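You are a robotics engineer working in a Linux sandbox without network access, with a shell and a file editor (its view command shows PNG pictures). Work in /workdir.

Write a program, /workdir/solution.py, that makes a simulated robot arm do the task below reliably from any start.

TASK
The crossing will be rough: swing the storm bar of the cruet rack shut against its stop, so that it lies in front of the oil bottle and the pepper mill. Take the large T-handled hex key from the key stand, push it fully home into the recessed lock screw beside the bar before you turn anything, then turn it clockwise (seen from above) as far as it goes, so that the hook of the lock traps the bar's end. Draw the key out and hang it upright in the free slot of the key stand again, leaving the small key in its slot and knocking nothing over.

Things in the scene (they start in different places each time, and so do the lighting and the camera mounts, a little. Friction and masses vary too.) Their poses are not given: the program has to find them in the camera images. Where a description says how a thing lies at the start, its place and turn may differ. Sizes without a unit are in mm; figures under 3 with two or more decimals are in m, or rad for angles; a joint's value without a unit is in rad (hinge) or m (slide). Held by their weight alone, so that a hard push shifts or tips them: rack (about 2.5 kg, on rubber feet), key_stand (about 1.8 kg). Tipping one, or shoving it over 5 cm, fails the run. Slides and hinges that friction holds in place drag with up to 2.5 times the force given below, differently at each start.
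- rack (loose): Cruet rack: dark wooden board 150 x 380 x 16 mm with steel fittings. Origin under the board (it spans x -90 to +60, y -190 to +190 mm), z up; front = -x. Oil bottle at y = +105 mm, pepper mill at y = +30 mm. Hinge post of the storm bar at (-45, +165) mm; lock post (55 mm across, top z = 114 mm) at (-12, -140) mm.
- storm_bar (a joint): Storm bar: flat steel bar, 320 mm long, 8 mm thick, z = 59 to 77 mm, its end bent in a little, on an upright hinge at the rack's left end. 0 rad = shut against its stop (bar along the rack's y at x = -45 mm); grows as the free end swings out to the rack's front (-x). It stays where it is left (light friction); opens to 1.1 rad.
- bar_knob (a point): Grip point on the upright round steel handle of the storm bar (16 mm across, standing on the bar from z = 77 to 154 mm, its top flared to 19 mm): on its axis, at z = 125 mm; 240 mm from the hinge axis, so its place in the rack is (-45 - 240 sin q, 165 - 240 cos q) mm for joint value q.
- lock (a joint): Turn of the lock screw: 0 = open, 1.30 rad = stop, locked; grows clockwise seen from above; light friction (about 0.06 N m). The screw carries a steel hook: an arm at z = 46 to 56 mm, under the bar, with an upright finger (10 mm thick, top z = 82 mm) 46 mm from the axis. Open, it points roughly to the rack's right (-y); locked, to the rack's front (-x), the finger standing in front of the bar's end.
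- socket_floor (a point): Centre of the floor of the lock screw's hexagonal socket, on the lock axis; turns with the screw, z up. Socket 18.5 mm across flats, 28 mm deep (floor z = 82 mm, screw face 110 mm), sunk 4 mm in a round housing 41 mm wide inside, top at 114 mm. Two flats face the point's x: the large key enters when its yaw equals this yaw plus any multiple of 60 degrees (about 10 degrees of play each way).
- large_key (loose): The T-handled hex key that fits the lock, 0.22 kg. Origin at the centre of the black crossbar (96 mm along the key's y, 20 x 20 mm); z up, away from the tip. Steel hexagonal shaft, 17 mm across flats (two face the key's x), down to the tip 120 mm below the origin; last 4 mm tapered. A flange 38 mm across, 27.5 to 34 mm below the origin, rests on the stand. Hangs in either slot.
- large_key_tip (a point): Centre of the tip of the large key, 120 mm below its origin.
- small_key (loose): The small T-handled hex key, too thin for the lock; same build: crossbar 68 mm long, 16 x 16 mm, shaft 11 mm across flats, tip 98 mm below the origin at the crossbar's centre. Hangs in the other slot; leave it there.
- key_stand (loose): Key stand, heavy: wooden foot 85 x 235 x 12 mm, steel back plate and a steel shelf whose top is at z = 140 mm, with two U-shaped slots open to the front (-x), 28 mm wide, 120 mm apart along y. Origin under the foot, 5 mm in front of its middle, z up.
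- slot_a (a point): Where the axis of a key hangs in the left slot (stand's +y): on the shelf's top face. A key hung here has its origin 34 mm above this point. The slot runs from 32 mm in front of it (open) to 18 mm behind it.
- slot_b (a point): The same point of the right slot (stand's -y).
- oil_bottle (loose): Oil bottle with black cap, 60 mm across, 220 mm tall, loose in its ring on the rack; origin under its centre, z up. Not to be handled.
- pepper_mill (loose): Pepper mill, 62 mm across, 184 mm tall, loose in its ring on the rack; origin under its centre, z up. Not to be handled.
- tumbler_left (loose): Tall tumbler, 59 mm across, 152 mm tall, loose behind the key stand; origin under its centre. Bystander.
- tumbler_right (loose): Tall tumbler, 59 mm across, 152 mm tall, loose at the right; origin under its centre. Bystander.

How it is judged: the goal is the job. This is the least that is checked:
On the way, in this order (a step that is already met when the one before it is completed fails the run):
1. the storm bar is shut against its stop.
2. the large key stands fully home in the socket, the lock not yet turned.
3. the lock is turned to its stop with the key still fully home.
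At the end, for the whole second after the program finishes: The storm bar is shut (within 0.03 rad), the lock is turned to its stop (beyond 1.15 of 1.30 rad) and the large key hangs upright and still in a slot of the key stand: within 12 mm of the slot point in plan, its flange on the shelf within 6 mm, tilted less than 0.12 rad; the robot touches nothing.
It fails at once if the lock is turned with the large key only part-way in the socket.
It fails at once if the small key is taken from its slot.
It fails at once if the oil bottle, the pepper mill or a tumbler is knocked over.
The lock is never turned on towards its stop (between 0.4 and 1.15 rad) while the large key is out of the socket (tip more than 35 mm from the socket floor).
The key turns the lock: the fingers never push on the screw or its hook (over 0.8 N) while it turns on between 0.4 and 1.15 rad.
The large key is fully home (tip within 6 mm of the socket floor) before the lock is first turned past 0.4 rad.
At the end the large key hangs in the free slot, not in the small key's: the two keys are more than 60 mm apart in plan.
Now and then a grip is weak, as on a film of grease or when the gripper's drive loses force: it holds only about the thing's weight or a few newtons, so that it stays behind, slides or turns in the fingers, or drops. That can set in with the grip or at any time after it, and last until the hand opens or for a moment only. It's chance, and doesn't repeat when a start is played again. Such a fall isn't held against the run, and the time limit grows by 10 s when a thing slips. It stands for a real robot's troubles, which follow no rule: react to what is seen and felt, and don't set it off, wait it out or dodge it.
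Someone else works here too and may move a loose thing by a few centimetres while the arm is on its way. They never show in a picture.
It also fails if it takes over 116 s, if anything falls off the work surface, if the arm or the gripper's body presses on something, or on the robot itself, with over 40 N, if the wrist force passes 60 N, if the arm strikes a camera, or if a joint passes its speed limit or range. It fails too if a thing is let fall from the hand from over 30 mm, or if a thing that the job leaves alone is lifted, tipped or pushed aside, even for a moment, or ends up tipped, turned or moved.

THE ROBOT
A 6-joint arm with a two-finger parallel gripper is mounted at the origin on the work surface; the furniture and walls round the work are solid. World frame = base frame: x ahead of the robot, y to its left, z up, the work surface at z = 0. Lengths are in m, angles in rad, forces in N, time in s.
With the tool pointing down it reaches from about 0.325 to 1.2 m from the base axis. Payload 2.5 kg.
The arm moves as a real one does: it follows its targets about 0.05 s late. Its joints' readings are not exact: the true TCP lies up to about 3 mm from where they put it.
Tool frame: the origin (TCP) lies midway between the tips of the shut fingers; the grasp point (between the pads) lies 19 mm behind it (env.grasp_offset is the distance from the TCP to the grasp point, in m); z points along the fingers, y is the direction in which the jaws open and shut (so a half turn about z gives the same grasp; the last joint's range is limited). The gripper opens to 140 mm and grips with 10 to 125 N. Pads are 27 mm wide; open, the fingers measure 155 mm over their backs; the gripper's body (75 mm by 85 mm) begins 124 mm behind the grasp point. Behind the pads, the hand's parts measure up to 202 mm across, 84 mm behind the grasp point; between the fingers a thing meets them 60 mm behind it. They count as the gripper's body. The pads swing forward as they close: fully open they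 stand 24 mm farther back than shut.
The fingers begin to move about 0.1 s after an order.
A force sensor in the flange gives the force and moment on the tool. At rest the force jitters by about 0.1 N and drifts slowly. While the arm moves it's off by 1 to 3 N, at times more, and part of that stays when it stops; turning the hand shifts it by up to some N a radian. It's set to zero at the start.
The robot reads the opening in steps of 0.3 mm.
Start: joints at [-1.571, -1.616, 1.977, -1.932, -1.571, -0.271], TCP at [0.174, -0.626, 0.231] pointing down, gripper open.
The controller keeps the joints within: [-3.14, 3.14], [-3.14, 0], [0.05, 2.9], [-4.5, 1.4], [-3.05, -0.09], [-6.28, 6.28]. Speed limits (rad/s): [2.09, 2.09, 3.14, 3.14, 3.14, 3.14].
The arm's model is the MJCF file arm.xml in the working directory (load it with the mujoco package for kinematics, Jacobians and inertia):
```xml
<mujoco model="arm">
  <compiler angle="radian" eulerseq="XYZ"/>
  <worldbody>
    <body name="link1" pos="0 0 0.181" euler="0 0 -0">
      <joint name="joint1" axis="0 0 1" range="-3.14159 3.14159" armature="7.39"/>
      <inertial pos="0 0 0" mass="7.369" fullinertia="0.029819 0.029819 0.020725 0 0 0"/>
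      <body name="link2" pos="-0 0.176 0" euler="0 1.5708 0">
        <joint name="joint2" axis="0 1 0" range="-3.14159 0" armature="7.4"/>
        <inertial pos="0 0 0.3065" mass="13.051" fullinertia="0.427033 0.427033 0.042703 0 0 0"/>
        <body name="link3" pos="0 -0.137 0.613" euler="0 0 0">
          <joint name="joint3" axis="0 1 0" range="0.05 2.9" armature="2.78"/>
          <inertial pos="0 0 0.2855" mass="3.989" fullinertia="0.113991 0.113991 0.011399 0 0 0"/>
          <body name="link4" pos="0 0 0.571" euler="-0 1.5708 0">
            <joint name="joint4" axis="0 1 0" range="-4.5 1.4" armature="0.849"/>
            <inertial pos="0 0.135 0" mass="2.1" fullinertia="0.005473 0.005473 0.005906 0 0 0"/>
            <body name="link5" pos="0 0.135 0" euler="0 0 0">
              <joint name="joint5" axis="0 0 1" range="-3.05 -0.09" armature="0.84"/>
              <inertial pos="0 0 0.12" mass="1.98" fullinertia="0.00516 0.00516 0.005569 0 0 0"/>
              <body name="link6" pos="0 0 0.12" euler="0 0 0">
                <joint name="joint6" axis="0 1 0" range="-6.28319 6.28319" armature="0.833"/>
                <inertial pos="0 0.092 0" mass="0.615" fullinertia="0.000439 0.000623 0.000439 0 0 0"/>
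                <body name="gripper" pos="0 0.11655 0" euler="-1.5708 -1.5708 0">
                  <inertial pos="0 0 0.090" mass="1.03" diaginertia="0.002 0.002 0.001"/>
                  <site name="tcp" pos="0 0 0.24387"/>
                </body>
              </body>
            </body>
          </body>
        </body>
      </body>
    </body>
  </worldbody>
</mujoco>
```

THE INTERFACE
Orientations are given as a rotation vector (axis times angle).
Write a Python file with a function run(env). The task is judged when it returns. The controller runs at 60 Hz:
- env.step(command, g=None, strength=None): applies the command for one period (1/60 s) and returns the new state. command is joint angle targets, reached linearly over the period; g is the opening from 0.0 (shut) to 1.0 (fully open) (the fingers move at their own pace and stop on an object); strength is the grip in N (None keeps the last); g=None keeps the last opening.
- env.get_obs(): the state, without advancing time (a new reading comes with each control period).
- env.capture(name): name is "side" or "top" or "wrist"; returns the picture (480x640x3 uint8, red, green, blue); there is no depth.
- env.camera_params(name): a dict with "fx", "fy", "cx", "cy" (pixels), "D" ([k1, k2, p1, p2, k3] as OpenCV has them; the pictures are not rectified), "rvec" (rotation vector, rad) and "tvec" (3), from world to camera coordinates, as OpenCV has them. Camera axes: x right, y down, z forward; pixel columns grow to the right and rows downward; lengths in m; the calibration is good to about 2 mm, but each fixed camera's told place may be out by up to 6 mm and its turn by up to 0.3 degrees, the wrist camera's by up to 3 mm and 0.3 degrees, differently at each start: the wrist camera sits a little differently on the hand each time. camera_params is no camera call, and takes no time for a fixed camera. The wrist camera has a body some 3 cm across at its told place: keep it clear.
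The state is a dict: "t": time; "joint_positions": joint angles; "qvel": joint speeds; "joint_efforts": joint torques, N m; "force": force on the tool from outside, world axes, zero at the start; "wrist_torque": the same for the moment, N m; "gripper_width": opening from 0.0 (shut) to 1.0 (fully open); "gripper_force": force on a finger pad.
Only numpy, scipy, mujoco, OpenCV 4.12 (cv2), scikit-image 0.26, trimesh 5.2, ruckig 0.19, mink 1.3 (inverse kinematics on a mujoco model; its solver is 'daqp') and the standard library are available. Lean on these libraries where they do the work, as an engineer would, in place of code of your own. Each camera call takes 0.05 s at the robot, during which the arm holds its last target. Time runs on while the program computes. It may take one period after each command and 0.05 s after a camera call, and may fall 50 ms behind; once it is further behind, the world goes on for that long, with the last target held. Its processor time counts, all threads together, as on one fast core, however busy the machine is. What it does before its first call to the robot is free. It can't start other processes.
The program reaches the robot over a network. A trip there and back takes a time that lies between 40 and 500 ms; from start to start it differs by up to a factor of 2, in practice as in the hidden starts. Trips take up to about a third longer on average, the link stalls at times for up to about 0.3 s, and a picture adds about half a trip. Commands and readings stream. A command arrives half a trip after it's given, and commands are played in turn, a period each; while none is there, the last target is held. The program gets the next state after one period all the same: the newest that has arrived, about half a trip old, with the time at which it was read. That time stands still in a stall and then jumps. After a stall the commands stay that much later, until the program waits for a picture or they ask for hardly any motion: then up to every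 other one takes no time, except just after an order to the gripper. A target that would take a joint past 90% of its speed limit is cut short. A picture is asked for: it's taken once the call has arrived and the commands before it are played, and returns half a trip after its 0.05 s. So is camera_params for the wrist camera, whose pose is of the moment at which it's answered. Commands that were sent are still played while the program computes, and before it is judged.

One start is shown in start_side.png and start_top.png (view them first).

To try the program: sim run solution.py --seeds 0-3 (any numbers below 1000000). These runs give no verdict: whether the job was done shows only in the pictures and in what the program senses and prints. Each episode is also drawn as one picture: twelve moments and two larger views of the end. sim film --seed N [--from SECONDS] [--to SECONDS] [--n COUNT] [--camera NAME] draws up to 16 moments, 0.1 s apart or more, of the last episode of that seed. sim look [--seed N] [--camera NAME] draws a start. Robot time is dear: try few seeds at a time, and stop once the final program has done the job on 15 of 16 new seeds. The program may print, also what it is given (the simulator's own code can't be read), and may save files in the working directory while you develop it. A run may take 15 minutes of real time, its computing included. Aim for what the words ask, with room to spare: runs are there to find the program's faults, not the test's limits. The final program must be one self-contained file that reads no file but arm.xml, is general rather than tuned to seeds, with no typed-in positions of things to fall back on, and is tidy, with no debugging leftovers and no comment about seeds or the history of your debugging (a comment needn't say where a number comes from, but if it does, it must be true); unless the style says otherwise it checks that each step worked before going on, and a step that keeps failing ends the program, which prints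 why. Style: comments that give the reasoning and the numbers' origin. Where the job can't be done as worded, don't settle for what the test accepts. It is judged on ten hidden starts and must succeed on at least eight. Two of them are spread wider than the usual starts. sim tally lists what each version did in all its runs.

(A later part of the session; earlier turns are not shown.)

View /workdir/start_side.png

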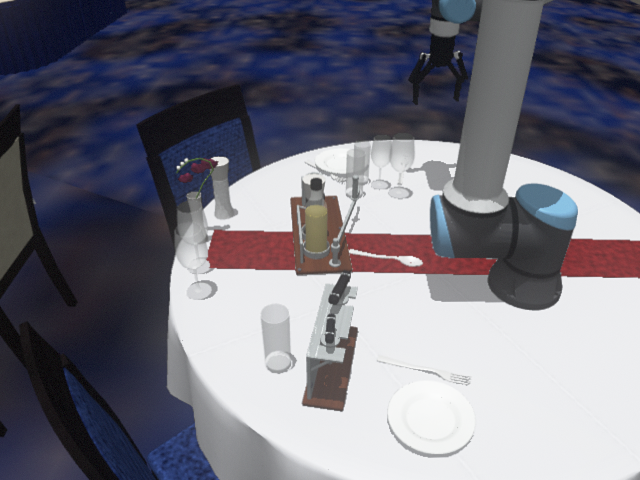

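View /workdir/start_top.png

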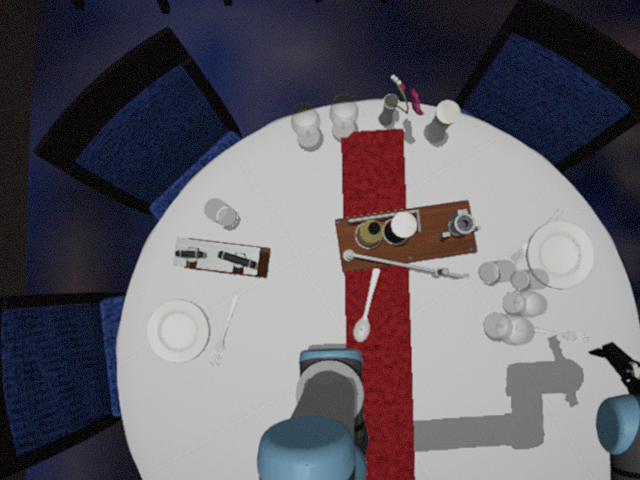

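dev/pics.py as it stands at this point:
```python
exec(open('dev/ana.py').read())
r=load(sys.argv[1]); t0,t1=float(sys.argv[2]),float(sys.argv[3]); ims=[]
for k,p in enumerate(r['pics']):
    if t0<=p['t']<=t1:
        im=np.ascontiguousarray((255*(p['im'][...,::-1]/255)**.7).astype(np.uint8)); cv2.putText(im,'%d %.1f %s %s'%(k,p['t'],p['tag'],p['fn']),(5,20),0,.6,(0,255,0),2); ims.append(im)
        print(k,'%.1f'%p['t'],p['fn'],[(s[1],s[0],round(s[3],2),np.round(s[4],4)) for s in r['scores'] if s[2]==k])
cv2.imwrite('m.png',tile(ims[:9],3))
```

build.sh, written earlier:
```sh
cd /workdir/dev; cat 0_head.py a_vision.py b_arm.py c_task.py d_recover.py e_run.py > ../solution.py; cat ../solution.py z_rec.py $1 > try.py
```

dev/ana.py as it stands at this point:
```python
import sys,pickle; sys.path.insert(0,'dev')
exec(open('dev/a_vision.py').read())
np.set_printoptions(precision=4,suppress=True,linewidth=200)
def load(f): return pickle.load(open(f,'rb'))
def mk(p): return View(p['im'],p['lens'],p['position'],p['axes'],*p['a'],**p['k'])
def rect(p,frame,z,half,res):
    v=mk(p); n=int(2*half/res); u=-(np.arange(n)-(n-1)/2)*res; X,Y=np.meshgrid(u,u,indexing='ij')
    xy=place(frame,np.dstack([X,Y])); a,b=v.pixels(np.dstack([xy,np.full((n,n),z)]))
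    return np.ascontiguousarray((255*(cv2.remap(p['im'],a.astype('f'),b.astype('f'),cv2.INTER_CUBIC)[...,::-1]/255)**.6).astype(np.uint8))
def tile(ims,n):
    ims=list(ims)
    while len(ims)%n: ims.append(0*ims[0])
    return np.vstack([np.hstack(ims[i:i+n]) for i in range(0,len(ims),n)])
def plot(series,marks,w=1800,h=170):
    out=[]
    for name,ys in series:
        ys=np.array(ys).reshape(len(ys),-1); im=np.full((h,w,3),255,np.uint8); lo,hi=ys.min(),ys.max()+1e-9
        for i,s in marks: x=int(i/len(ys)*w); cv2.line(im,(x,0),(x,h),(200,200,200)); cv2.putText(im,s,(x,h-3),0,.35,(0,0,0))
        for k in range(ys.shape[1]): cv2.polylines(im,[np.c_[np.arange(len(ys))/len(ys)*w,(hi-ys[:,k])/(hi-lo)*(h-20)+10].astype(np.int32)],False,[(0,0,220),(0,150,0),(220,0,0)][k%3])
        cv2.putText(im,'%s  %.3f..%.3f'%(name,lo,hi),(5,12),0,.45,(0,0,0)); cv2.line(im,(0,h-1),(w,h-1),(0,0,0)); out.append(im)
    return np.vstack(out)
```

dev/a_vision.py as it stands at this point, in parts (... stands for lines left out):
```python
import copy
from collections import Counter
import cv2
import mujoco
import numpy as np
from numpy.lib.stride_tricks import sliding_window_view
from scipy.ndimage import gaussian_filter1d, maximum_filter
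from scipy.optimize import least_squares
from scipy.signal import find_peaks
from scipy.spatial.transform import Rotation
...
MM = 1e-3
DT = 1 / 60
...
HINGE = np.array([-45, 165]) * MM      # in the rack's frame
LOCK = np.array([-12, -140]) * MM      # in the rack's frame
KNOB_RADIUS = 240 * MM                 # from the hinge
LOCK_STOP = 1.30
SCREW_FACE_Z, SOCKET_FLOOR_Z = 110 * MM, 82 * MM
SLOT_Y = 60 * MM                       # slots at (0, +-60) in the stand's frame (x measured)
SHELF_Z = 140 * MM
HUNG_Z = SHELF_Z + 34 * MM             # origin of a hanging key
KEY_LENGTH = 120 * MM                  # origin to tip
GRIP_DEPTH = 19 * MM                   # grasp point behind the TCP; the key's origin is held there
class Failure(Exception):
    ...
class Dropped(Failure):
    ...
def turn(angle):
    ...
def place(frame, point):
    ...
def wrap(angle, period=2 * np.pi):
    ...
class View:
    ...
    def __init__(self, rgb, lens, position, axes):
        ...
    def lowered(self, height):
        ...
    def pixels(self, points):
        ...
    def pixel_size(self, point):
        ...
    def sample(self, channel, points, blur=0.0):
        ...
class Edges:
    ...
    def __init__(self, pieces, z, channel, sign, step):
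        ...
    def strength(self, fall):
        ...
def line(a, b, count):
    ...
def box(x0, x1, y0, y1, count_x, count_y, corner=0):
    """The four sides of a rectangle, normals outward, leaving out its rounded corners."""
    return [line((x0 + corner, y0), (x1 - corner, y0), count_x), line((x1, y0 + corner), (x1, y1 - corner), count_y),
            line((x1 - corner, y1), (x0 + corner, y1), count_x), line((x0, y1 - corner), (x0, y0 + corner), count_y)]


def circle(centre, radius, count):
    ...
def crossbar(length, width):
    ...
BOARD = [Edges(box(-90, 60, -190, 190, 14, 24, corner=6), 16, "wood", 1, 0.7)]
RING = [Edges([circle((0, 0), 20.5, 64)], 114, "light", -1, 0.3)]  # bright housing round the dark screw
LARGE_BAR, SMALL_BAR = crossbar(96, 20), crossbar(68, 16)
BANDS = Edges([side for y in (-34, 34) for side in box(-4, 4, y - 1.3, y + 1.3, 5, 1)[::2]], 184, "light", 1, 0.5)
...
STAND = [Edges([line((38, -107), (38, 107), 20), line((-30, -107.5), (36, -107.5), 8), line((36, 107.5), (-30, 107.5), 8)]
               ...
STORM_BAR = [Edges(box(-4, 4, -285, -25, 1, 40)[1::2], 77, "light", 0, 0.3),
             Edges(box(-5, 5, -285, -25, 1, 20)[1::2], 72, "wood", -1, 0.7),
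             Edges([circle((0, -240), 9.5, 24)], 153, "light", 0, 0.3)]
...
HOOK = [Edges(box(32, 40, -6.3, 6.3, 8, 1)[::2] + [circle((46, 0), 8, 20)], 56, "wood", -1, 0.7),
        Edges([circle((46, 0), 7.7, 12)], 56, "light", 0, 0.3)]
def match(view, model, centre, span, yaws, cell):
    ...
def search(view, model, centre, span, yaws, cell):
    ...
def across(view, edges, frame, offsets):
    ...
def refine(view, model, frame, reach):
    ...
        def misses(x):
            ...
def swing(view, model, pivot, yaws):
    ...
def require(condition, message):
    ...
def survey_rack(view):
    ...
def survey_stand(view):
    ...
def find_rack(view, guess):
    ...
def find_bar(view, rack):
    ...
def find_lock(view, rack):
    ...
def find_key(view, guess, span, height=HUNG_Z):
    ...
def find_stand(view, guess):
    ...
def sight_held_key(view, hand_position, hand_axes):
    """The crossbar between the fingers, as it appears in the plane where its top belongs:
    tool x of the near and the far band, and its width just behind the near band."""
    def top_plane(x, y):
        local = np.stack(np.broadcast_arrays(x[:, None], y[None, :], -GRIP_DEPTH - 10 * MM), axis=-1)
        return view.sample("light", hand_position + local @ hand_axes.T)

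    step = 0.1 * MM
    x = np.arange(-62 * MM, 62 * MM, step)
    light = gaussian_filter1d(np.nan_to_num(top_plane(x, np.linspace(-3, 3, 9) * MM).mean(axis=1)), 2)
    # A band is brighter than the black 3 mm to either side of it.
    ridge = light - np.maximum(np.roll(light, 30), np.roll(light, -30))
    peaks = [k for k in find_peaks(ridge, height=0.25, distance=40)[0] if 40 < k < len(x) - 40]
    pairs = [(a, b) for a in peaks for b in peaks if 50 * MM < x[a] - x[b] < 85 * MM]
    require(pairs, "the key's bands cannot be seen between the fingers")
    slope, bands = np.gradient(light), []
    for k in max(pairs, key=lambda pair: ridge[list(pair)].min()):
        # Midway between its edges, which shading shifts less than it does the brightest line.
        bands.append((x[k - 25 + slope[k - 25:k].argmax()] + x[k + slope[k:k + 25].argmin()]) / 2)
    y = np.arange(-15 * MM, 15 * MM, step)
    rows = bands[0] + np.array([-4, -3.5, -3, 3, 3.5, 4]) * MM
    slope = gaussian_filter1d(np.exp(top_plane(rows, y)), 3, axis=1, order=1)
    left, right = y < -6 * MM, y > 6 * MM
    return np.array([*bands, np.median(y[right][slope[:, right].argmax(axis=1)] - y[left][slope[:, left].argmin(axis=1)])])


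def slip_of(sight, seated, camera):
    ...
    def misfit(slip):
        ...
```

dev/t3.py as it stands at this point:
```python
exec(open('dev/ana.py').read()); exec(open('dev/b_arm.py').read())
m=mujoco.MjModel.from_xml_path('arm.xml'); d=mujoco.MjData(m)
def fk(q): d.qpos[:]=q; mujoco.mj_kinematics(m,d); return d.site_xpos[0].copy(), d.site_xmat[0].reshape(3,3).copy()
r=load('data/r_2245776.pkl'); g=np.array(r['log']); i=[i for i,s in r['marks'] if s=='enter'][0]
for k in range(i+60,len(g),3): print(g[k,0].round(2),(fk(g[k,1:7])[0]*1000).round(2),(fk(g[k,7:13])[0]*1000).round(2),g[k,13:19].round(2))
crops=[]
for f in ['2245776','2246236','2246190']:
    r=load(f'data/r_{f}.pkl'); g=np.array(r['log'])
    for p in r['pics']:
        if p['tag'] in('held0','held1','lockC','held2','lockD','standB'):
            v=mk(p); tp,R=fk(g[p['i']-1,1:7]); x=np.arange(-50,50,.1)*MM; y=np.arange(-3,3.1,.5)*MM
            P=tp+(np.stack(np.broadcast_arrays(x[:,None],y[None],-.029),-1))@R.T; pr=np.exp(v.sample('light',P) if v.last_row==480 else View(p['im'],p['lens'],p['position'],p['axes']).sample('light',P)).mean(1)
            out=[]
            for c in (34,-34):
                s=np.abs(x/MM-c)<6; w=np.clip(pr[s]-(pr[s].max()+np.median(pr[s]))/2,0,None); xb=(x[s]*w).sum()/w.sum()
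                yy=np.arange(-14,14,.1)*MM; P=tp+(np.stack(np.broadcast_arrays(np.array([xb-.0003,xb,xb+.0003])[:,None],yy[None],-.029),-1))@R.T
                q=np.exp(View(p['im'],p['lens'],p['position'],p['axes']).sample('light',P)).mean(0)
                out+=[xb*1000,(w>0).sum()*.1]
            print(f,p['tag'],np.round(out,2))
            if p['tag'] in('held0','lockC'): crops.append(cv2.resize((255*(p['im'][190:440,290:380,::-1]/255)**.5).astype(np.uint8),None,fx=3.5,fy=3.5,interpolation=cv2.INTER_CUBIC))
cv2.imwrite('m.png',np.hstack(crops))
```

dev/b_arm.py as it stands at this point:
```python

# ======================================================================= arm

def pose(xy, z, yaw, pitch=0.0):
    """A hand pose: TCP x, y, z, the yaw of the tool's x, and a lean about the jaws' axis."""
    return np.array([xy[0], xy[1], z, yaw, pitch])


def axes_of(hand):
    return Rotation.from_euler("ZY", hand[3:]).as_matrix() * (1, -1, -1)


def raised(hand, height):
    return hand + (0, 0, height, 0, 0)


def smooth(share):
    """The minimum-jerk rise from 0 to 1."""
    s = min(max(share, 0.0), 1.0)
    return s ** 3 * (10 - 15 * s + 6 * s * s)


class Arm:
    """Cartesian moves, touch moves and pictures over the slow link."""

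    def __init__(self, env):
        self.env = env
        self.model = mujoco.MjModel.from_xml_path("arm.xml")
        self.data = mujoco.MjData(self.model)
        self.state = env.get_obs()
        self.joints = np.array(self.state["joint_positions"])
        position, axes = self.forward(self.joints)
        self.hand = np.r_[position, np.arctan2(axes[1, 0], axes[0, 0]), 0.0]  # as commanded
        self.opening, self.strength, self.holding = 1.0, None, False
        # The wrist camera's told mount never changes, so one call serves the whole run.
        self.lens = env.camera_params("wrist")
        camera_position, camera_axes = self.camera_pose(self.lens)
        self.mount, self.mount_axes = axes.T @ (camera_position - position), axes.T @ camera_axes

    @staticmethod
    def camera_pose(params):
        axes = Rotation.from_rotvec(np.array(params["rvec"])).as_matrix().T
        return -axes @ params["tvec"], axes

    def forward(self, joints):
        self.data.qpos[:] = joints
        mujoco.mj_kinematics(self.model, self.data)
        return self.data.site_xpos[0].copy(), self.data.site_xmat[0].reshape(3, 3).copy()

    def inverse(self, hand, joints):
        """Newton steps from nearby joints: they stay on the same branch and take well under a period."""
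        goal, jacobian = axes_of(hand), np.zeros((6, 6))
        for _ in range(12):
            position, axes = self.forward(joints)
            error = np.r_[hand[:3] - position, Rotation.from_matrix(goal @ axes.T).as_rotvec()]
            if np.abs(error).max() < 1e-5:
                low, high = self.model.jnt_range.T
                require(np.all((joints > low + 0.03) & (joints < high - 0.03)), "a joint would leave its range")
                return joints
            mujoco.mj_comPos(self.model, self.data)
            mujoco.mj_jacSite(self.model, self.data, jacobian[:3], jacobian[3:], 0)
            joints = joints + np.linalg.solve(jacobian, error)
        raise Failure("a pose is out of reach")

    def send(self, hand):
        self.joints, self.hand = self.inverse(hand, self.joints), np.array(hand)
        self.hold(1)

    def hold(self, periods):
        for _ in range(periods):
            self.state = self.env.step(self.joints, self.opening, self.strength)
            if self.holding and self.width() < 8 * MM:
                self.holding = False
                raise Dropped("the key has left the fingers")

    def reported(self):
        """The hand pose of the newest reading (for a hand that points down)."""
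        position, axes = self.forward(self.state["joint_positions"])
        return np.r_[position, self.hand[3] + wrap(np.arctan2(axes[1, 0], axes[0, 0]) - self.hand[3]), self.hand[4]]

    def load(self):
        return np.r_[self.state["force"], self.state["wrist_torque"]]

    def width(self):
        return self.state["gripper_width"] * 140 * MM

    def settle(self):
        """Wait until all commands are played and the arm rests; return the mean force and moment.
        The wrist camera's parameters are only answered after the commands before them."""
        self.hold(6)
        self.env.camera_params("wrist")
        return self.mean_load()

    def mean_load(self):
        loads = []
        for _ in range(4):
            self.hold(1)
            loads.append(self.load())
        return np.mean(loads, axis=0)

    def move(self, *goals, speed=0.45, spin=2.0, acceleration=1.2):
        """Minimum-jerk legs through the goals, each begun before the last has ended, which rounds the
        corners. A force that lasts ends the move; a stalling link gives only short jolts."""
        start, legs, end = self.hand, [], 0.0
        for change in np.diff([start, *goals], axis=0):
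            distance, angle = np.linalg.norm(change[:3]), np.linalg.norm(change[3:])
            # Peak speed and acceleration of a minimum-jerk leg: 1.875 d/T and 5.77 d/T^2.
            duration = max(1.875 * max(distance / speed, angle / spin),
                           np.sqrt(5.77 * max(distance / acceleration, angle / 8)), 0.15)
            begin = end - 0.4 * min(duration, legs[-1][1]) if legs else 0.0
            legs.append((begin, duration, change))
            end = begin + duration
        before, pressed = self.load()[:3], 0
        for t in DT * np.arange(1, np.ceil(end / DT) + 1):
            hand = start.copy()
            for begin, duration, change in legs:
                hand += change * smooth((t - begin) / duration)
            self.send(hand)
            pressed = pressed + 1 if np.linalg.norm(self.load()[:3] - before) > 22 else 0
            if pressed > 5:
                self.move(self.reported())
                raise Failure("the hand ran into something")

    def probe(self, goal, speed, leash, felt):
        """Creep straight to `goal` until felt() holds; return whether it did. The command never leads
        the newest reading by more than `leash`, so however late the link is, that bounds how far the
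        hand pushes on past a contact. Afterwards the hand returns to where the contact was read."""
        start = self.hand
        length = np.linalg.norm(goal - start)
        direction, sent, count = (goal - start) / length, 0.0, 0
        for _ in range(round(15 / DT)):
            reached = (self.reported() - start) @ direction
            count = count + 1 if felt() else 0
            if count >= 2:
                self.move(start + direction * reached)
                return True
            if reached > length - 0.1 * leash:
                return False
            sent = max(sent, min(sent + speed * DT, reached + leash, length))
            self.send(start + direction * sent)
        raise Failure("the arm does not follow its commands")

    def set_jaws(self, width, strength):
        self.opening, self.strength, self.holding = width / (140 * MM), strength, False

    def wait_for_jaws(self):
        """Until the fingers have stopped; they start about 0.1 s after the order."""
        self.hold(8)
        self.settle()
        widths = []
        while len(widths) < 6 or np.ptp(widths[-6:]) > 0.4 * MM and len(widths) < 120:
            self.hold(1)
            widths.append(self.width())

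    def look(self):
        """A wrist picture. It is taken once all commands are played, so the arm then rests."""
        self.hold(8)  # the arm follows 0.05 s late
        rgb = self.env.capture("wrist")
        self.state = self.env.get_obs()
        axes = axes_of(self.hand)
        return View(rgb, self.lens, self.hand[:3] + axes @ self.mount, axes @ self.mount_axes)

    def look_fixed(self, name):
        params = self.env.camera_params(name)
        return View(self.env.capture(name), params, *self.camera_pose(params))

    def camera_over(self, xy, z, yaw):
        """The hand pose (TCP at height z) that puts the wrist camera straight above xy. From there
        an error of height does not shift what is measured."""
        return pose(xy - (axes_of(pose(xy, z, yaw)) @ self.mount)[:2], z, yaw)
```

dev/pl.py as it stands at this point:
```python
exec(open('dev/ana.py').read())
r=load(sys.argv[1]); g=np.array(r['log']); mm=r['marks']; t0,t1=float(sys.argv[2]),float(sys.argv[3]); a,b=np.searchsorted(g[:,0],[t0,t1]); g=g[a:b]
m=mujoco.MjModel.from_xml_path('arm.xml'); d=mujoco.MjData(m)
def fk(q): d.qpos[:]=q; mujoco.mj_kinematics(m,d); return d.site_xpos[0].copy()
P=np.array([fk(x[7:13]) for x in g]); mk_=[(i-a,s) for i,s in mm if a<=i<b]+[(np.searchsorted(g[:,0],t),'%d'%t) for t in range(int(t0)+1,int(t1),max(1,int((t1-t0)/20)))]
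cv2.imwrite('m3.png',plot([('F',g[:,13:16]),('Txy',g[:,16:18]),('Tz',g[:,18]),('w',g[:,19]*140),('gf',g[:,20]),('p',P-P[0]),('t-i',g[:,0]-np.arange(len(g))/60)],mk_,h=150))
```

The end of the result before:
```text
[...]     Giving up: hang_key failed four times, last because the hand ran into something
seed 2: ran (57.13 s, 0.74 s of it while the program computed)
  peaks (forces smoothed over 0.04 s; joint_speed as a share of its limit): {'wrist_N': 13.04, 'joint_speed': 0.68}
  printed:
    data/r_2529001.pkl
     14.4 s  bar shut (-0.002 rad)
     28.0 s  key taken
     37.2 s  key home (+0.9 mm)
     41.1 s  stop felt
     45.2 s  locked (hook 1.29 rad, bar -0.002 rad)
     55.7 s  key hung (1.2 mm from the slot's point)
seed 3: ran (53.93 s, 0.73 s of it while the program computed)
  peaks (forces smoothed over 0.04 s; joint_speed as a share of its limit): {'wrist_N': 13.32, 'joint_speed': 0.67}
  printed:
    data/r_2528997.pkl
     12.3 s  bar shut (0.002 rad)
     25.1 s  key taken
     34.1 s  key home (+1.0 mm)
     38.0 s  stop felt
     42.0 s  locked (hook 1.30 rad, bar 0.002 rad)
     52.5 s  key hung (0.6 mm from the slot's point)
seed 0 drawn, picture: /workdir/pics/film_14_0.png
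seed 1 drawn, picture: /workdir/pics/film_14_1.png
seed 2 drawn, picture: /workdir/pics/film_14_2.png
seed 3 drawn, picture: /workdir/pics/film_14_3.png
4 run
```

```bash
cd /workdir; python dev/pics.py data/r_2529002.pkl 45 80; python dev/pl.py data/r_2529002.pkl 48 62
```

View /workdir/m.png

View /workdir/m3.png

```text
13 46.0 view_lock [('find_rack', 'search', 0.78, array([ 0.6137, -0.0845,  0.1709])), ('find_rack', 'refine', 0.83, array([ 0.6142, -0.0844,  0.1713])), ('find_lock', 'search', 0.92, array([ 0.6253, -0.2244,  0.    ])), ('find_lock', 'refine', 1.0, array([ 0.6256, -0.2247,  0.0008])), ('find_lock', 'swing', 0.67, np.float64(3.3129)), ('find_bar', 'swing', 0.85, np.float64(0.1693))]
14 48.8 view_stand [('find_stand', 'search', 0.91, array([ 0.5537,  0.3373, -0.0375])), ('find_stand', 'refine', 0.95, array([ 0.5518,  0.3373, -0.0375]))]
15 50.4 hang_key []
16 54.0 hang_key []
17 73.1 view_stand [('find_stand', 'search', 0.9, array([ 0.5493,  0.3323, -0.0975])), ('find_stand', 'refine', 0.96, array([ 0.5479,  0.334 , -0.0974]))]
18 74.8 hang_key []
```

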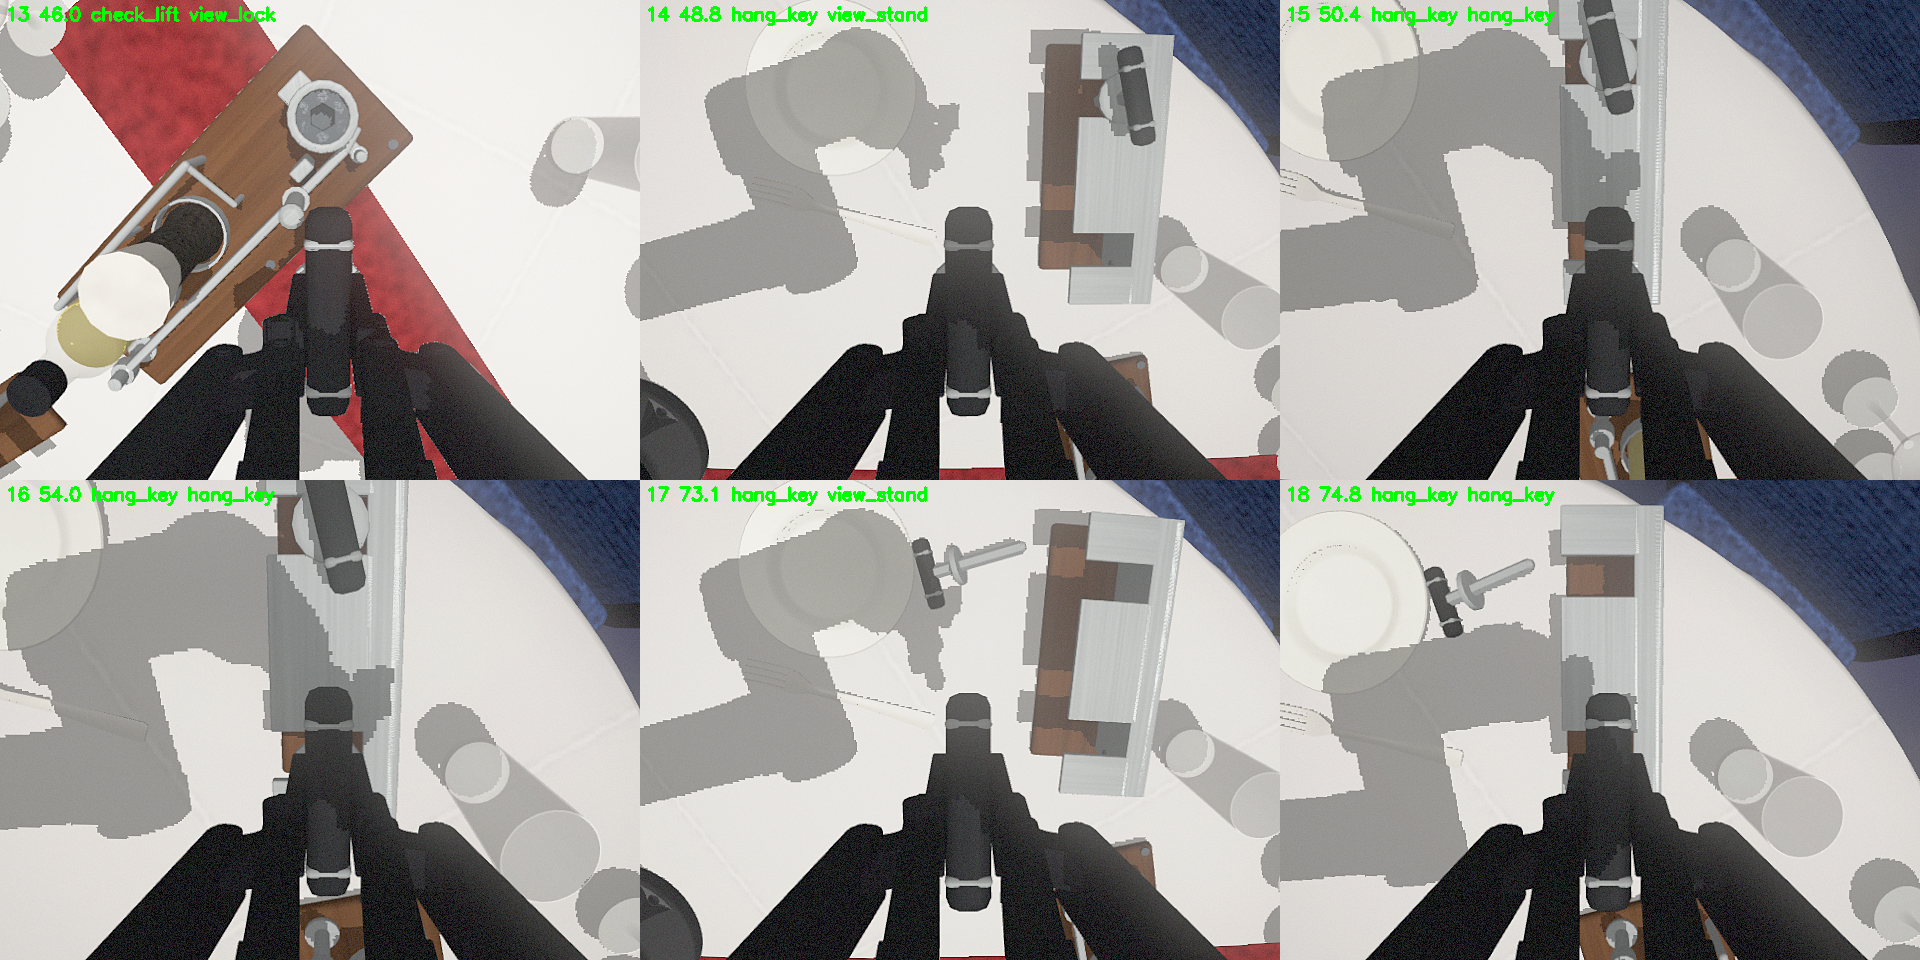

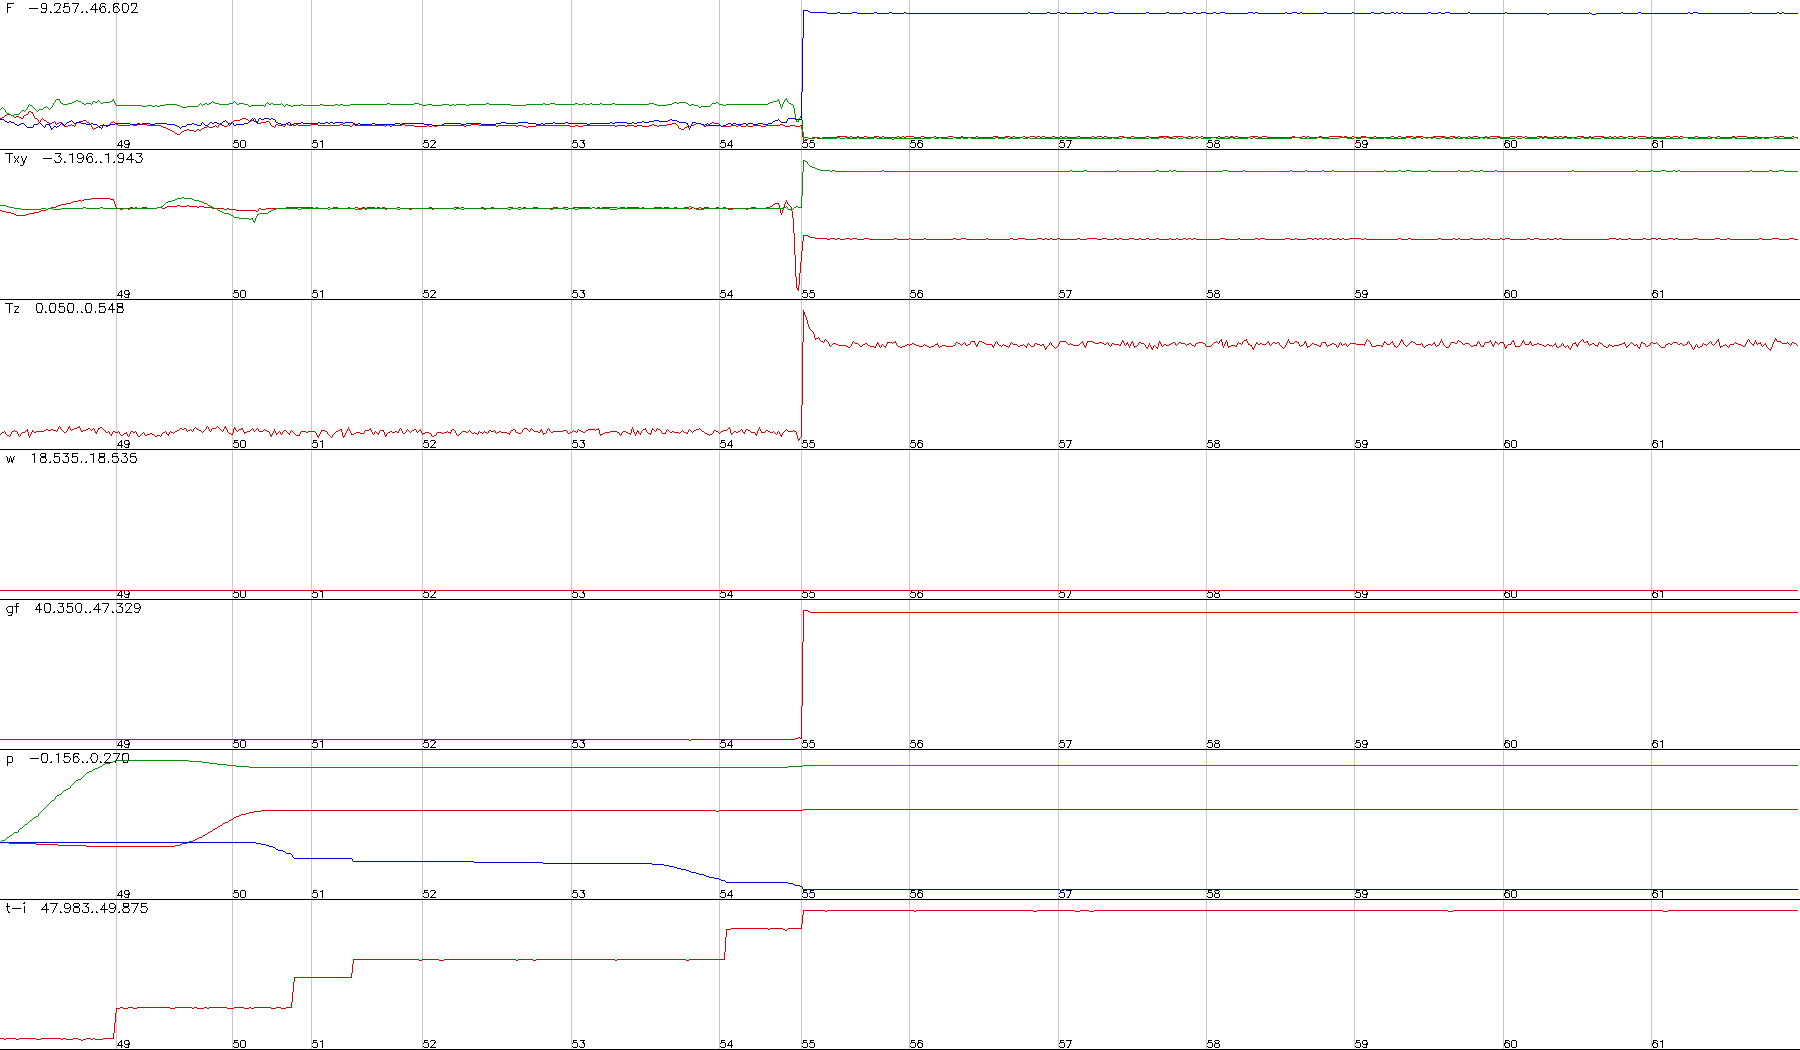

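```bash
cd /workdir; python - <<'E'
s=open('dev/a_vision.py').read()
a=s.index("    # A band is brighter than"); b=s.index("        # Midway between")
s=s[:a]+'''    # A band is brighter than the black 3 to 7 mm to either side of it. A sliver of cloth past the
    # crossbar's end can look the same, so also ask for plain black all the way between the two.
    ridge = light - np.max([np.roll(light, shift) for shift in (-70, -50, -30, 30, 50, 70)], axis=0)
    peaks = [k for k in find_peaks(ridge, height=0.1, distance=40)[0] if 70 < k < len(x) - 70]
    pairs = {(a, b): min(ridge[a], ridge[b], 0.4) - 4 * max(ridge[b + 30:a - 30].max(), 0)
             for a in peaks for b in peaks if 52 * MM < x[a] - x[b] < 78 * MM}
    require(pairs and max(pairs.values()) > 0, "the key's bands cannot be seen between the fingers")
    slope, bands = np.gradient(light), []
    for k in max(pairs, key=pairs.get):
'''+s[b:]
open('dev/a_vision.py','w').write(s)
s=open('dev/b_arm.py').read()
s=s.replace('''    def hold(self, periods):
        for _ in range(periods):
            self.state = self.env.step(self.joints, self.opening, self.strength)
''','''    def hold(self, periods):
        """Every command passes through here, and with it the watch for a lost key and for a collision."""
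        for _ in range(periods):
            self.state = self.env.step(self.joints, self.opening, self.strength)
            # The sensor's zero wanders by up to 10 N, and a stalling link gives jolts of a period or two.
            force = np.linalg.norm(self.state["force"])
            if force < 14:
                self.last_free, self.pressed = self.state["joint_positions"], 0
            elif force > 24:
                self.pressed += 1
                if self.pressed == 5:
                    self.move(self.reported(self.last_free))
                    raise Failure("the hand ran into something")
''')
s=s.replace('''    def reported(self):
        """The hand pose of the newest reading (for a hand that points down)."""
        position, axes = self.forward(self.state["joint_positions"])
        return np.r_[position, self.hand[3] + wrap(np.arctan2(axes[1, 0], axes[0, 0]) - self.hand[3]), self.hand[4]]
''','''    def reported(self, joints=None):
        """The hand pose of the newest reading, or of the given one."""
        position, axes = self.forward(self.state["joint_positions"] if joints is None else joints)
        yaw = self.hand[3] + wrap(np.arctan2(axes[1, 0], axes[0, 0]) - self.hand[3])
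        return np.r_[position, yaw, -np.arcsin(axes[2, 0])]
''')
s=s.replace('''        before, pressed = self.load()[:3], 0
''','').replace('''            pressed = pressed + 1 if np.linalg.norm(self.load()[:3] - before) > 22 else 0
            if pressed > 5:
                self.move(self.reported())
                raise Failure("the hand ran into something")
''','').replace('''corners. A force that lasts ends the move; a stalling link gives only short jolts."""''','corners."""')
s=s.replace("        # The wrist camera's told","        self.last_free, self.pressed = self.joints, 0\n        # The wrist camera's told")
s=s.replace('''        for _ in range(round(15 / DT)):
''','''        for _ in range(round((2 + length / leash) / DT)):  # a leash a second is slower than any link
''')
open('dev/b_arm.py','w').write(s)
E
cat > dev/t8.py <<'E'
exec(open('dev/ana.py').read())
import glob
m=mujoco.MjModel.from_xml_path('arm.xml'); d=mujoco.MjData(m)
def fk(q): d.qpos[:]=q; mujoco.mj_kinematics(m,d); return d.site_xpos[0].copy(), d.site_xmat[0].reshape(3,3).copy()
for f in sys.argv[1:]:
    try: r=load(f)
    except Exception: continue
    g=np.array(r['log']); ref=None; out=[]
    for p in r['pics']:
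        if p['i'] and 17<g[p['i']-1,19]*140<22:
            v=mk(p); tp,R=fk(g[p['i']-1,1:7])
            try: s=sight_held_key(v,tp,R)
            except Failure: out.append('FAIL%.0f'%p['t']); continue
            if p['fn']=='grip': ref=s; out.append('[%.1f %.1f %.3f]'%(s[0]*1e3,s[1]*1e3,s[2]/(s[0]-s[1])))
            else: out.append('%+.2f,%+.2f,%.3f'%(*(s-ref)[:2]*1e3,s[2]/(s[0]-s[1])))
    print(f[5:],' '.join(out))
E
python dev/t8.py data/r_*.pkl
```

```text
r_2251372.pkl [33.6 -34.8 0.285] FAIL24 +0.00,+0.20,0.286 +0.00,+0.20,0.338 +0.00,+0.15,0.348
r_2251981.pkl [33.9 -34.5 0.284] +0.00,+0.00,0.306 +0.00,+0.00,0.284 +0.00,+0.00,0.320 +0.00,+0.00,0.358 [33.9 -34.7 0.354] +0.00,+0.20,0.323 +0.00,+0.20,0.336 +0.05,+0.80,0.281 +0.05,+0.80,0.280 +0.00,+0.70,0.286 +0.00,+0.60,0.279 +0.00,+0.65,0.280
r_2528995.pkl [33.6 -34.8 0.285] +0.05,+0.10,0.287 +0.00,+0.15,0.286 +0.00,+0.15,0.344 +0.00,+0.10,0.348 +0.15,+0.15,0.313 +0.15,+0.15,0.278 +0.00,+0.05,0.298 +0.05,+0.10,0.312 +0.00,-0.05,0.316
r_2528997.pkl [33.7 -34.9 0.284] -0.05,-0.05,0.284 +0.00,-0.05,0.284 +0.00,-0.05,0.329 +0.00,-0.05,0.316 +0.00,+0.00,0.306 -0.05,-0.05,0.283 +0.00,-0.05,0.284 FAIL46 +0.00,-0.05,0.304
r_2529001.pkl [33.6 -34.1 0.286] +0.00,-0.20,0.301 +0.00,-0.25,0.284 +0.00,-0.25,0.307 +0.00,-0.25,0.322 +0.00,-0.20,0.315 +0.05,-0.25,0.281 +0.05,-0.20,0.285 +0.05,-0.20,0.282 FAIL52
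r_2529002.pkl [33.8 -34.5 0.285] +0.00,+0.00,0.307 +0.05,+0.00,0.284 +0.05,+0.00,0.334 +0.05,+0.00,0.327 +0.05,+0.00,0.363 +0.05,+0.00,0.307 +0.05,+0.00,0.284 +0.05,+0.00,0.292 +0.05,+0.00,0.317 +1.30,-4.15,0.249 +1.25,-4.10,0.274
```

```bash
cd /workdir; python - <<'E'
s=open('dev/a_vision.py').read()
s=s.replace("black 3 to 7 mm to either","black 3 mm to either").replace("np.max([np.roll(light, shift) for shift in (-70, -50, -30, 30, 50, 70)], axis=0)","np.maximum(np.roll(light, 30), np.roll(light, -30))").replace("if 70 < k < len(x) - 70","if 30 < k < len(x) - 30")
s=s.replace("min(ridge[a], ridge[b], 0.4) - 4 * max(ridge[b + 30:a - 30].max(), 0)","min(ridge[a], ridge[b], 0.5) - ridge[b + 30:a - 30].max()")
s=s.replace('''    return np.array([*bands, np.median(y[right][slope[:, right].argmax(axis=1)] - y[left][slope[:, left].argmin(axis=1)])])''','''    # Something dark behind the crossbar can only make it look wider, so trust the innermost edges.
    return np.array([*bands, y[right][slope[:, right].argmax(axis=1)].min() - y[left][slope[:, left].argmin(axis=1)].max()])''')
open('dev/a_vision.py','w').write(s)
E
python dev/t8.py data/r_*.pkl
cat > dev/x_drop.py <<'E'

# development only: take the key, let it fall somewhere on the way, photograph it
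def _run(env):
    j=Job(env); a=j.arm; rng=np.random.default_rng(); j.take_key()
    s=rng.uniform(.1,1); goal=a.camera_over(j.lock,LOCK_VIEW_Z,j.key_yaw_for_lock()); n=[int(20+s*110)]; send=a.send
    def sneaky(h):
        n[0]-=1
        if n[0]==0: a.opening=.17
        if n[0]==-14: a.opening=0
        send(h)
    a.send=sneaky
    try: j.travel(goal); a.hold(60)
    except Dropped: pass
    print(s,a.hand); MARK('fallen'); a.set_jaws(.14,40); p=a.hand[:2].copy()
    a.move(pose(p,.42,0)); a.look(); a.move(pose(p+[-.02,-.06],.32,0)); a.look(); a.move(pose((.3,-.5),.4,-1)); a.settle(); a.look_fixed('top'); a.look_fixed('side')
E
sh dev/build.sh x_drop.py; sim run dev/try.py --seeds 4-9 | grep -v peaks
```

```text
r_2251372.pkl [33.6 -34.8 0.283] +0.05,+0.15,0.284 +0.00,+0.20,0.284 +0.00,+0.20,0.286 +0.00,+0.15,0.322
r_2251981.pkl [33.9 -34.5 0.284] +0.00,+0.00,0.284 +0.00,+0.00,0.284 +0.00,+0.00,0.288 +0.00,+0.00,0.284 [33.9 -34.7 0.283] +0.00,+0.20,0.284 +0.00,+0.20,0.298 +0.05,+0.80,0.262 +0.05,+0.80,0.258 +0.00,+0.70,0.286 +0.00,+0.60,0.257 +0.00,+0.65,0.249
r_2528995.pkl [33.6 -34.8 0.282] +0.05,+0.10,0.282 +0.00,+0.15,0.284 +0.00,+0.15,0.284 +0.00,+0.10,0.322 +0.15,+0.15,0.268 +0.15,+0.15,0.269 +0.00,+0.05,0.285 +0.05,+0.10,0.274 +0.00,-0.05,0.282
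r_2528997.pkl [33.7 -34.9 0.284] -0.05,-0.05,0.263 +0.00,-0.05,0.283 +0.00,-0.05,0.264 +0.00,-0.05,0.281 +0.00,+0.00,0.283 -0.05,-0.05,0.249 +0.00,-0.05,0.283 -0.05,-0.05,0.267 +0.00,-0.05,0.265
r_2529001.pkl [33.6 -34.1 0.283] +0.00,-0.20,0.281 +0.00,-0.25,0.282 +0.00,-0.25,0.266 +0.00,-0.25,0.281 +0.00,-0.20,0.287 +0.05,-0.25,0.263 +0.05,-0.20,0.282 +0.05,-0.20,0.268 +0.05,-0.20,0.284
r_2529002.pkl [33.8 -34.5 0.284] +0.00,+0.00,0.284 +0.05,+0.00,0.284 +0.05,+0.00,0.288 +0.05,+0.00,0.285 +0.05,+0.00,0.326 +0.05,+0.00,0.270 +0.05,+0.00,0.284 +0.05,+0.00,0.291 +0.05,+0.00,0.284 +1.30,-4.15,0.248 +1.25,-4.10,0.266
seed 4: ran (20.48 s, 0.22 s of it while the program computed)
  printed:
    data/r_2551548.pkl
     12.2 s  key taken
    0.1573242439319352 [ 0.47804408 -0.00425051  0.30305477  0.92170895  0.        ]
seed 5: ran (19.94 s, 0.23 s of it while the program computed)
  printed:
    data/r_2551561.pkl
     11.4 s  key taken
    0.6258220697954722 [ 0.59053813 -0.23825981  0.27727814  0.47760663  0.        ]
seed 6: ran (21.27 s, 0.24 s of it while the program computed)
  printed:
    data/r_2551621.pkl
     12.2 s  key taken
    0.36025145060755115 [ 0.57262405 -0.04606444  0.29476606  0.87862042  0.        ]
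seed 7: ran (20.54 s, 0.24 s of it while the program computed)
  printed:
    data/r_2551615.pkl
     11.7 s  key taken
    0.5407167969488421 [ 0.53721488 -0.32003108  0.2754454   0.42618215  0.        ]
seed 8: ran (12.88 s, 0.23 s of it while the program computed)
  printed:
    data/r_2555856.pkl
       sight [ 36.55 -27.8   18.3 ] [ 33.65 -34.75  19.5 ]
     10.9 s  weak grip: key 11.6 mm down, leaning 0.01 rad, pads at 13 N
    ^^^^
      File "/workdir/dev/try.py", line 775, in take_key
        self.check_lift()
        ~~~~~~~~~~~~~~~^^
      File "/workdir/dev/try.py", line 977, in g
        MARK(name); _REC['job']=dict(rack=self.rack,stand=self.stand,slot=self.slot); return f(self,*a,**k)
                                                                                             ~^^^^^^^^^^^^^
      File "/workdir/dev/try.py", line 747, in check_lift
        raise Failure("the key did not come along")
    program.Failure: the key did not come along
seed 9: ran (19.73 s, 0.22 s of it while the program computed)
  printed:
    data/r_2555887.pkl
     11.5 s  key taken
    0.7160585799768829 [ 0.56640278 -0.21882148  0.2750028   0.63467419  0.        ]
seed 4 drawn, picture: /workdir/pics/film_20_4.png
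seed 5 drawn, picture: /workdir/pics/film_20_5.png
seed 6 drawn, picture: /workdir/pics/film_20_6.png
seed 7 drawn, picture: /workdir/pics/film_20_7.png
seed 8 drawn, picture: /workdir/pics/film_20_8.png
seed 9 drawn, picture: /workdir/pics/film_20_9.png
6 run
```

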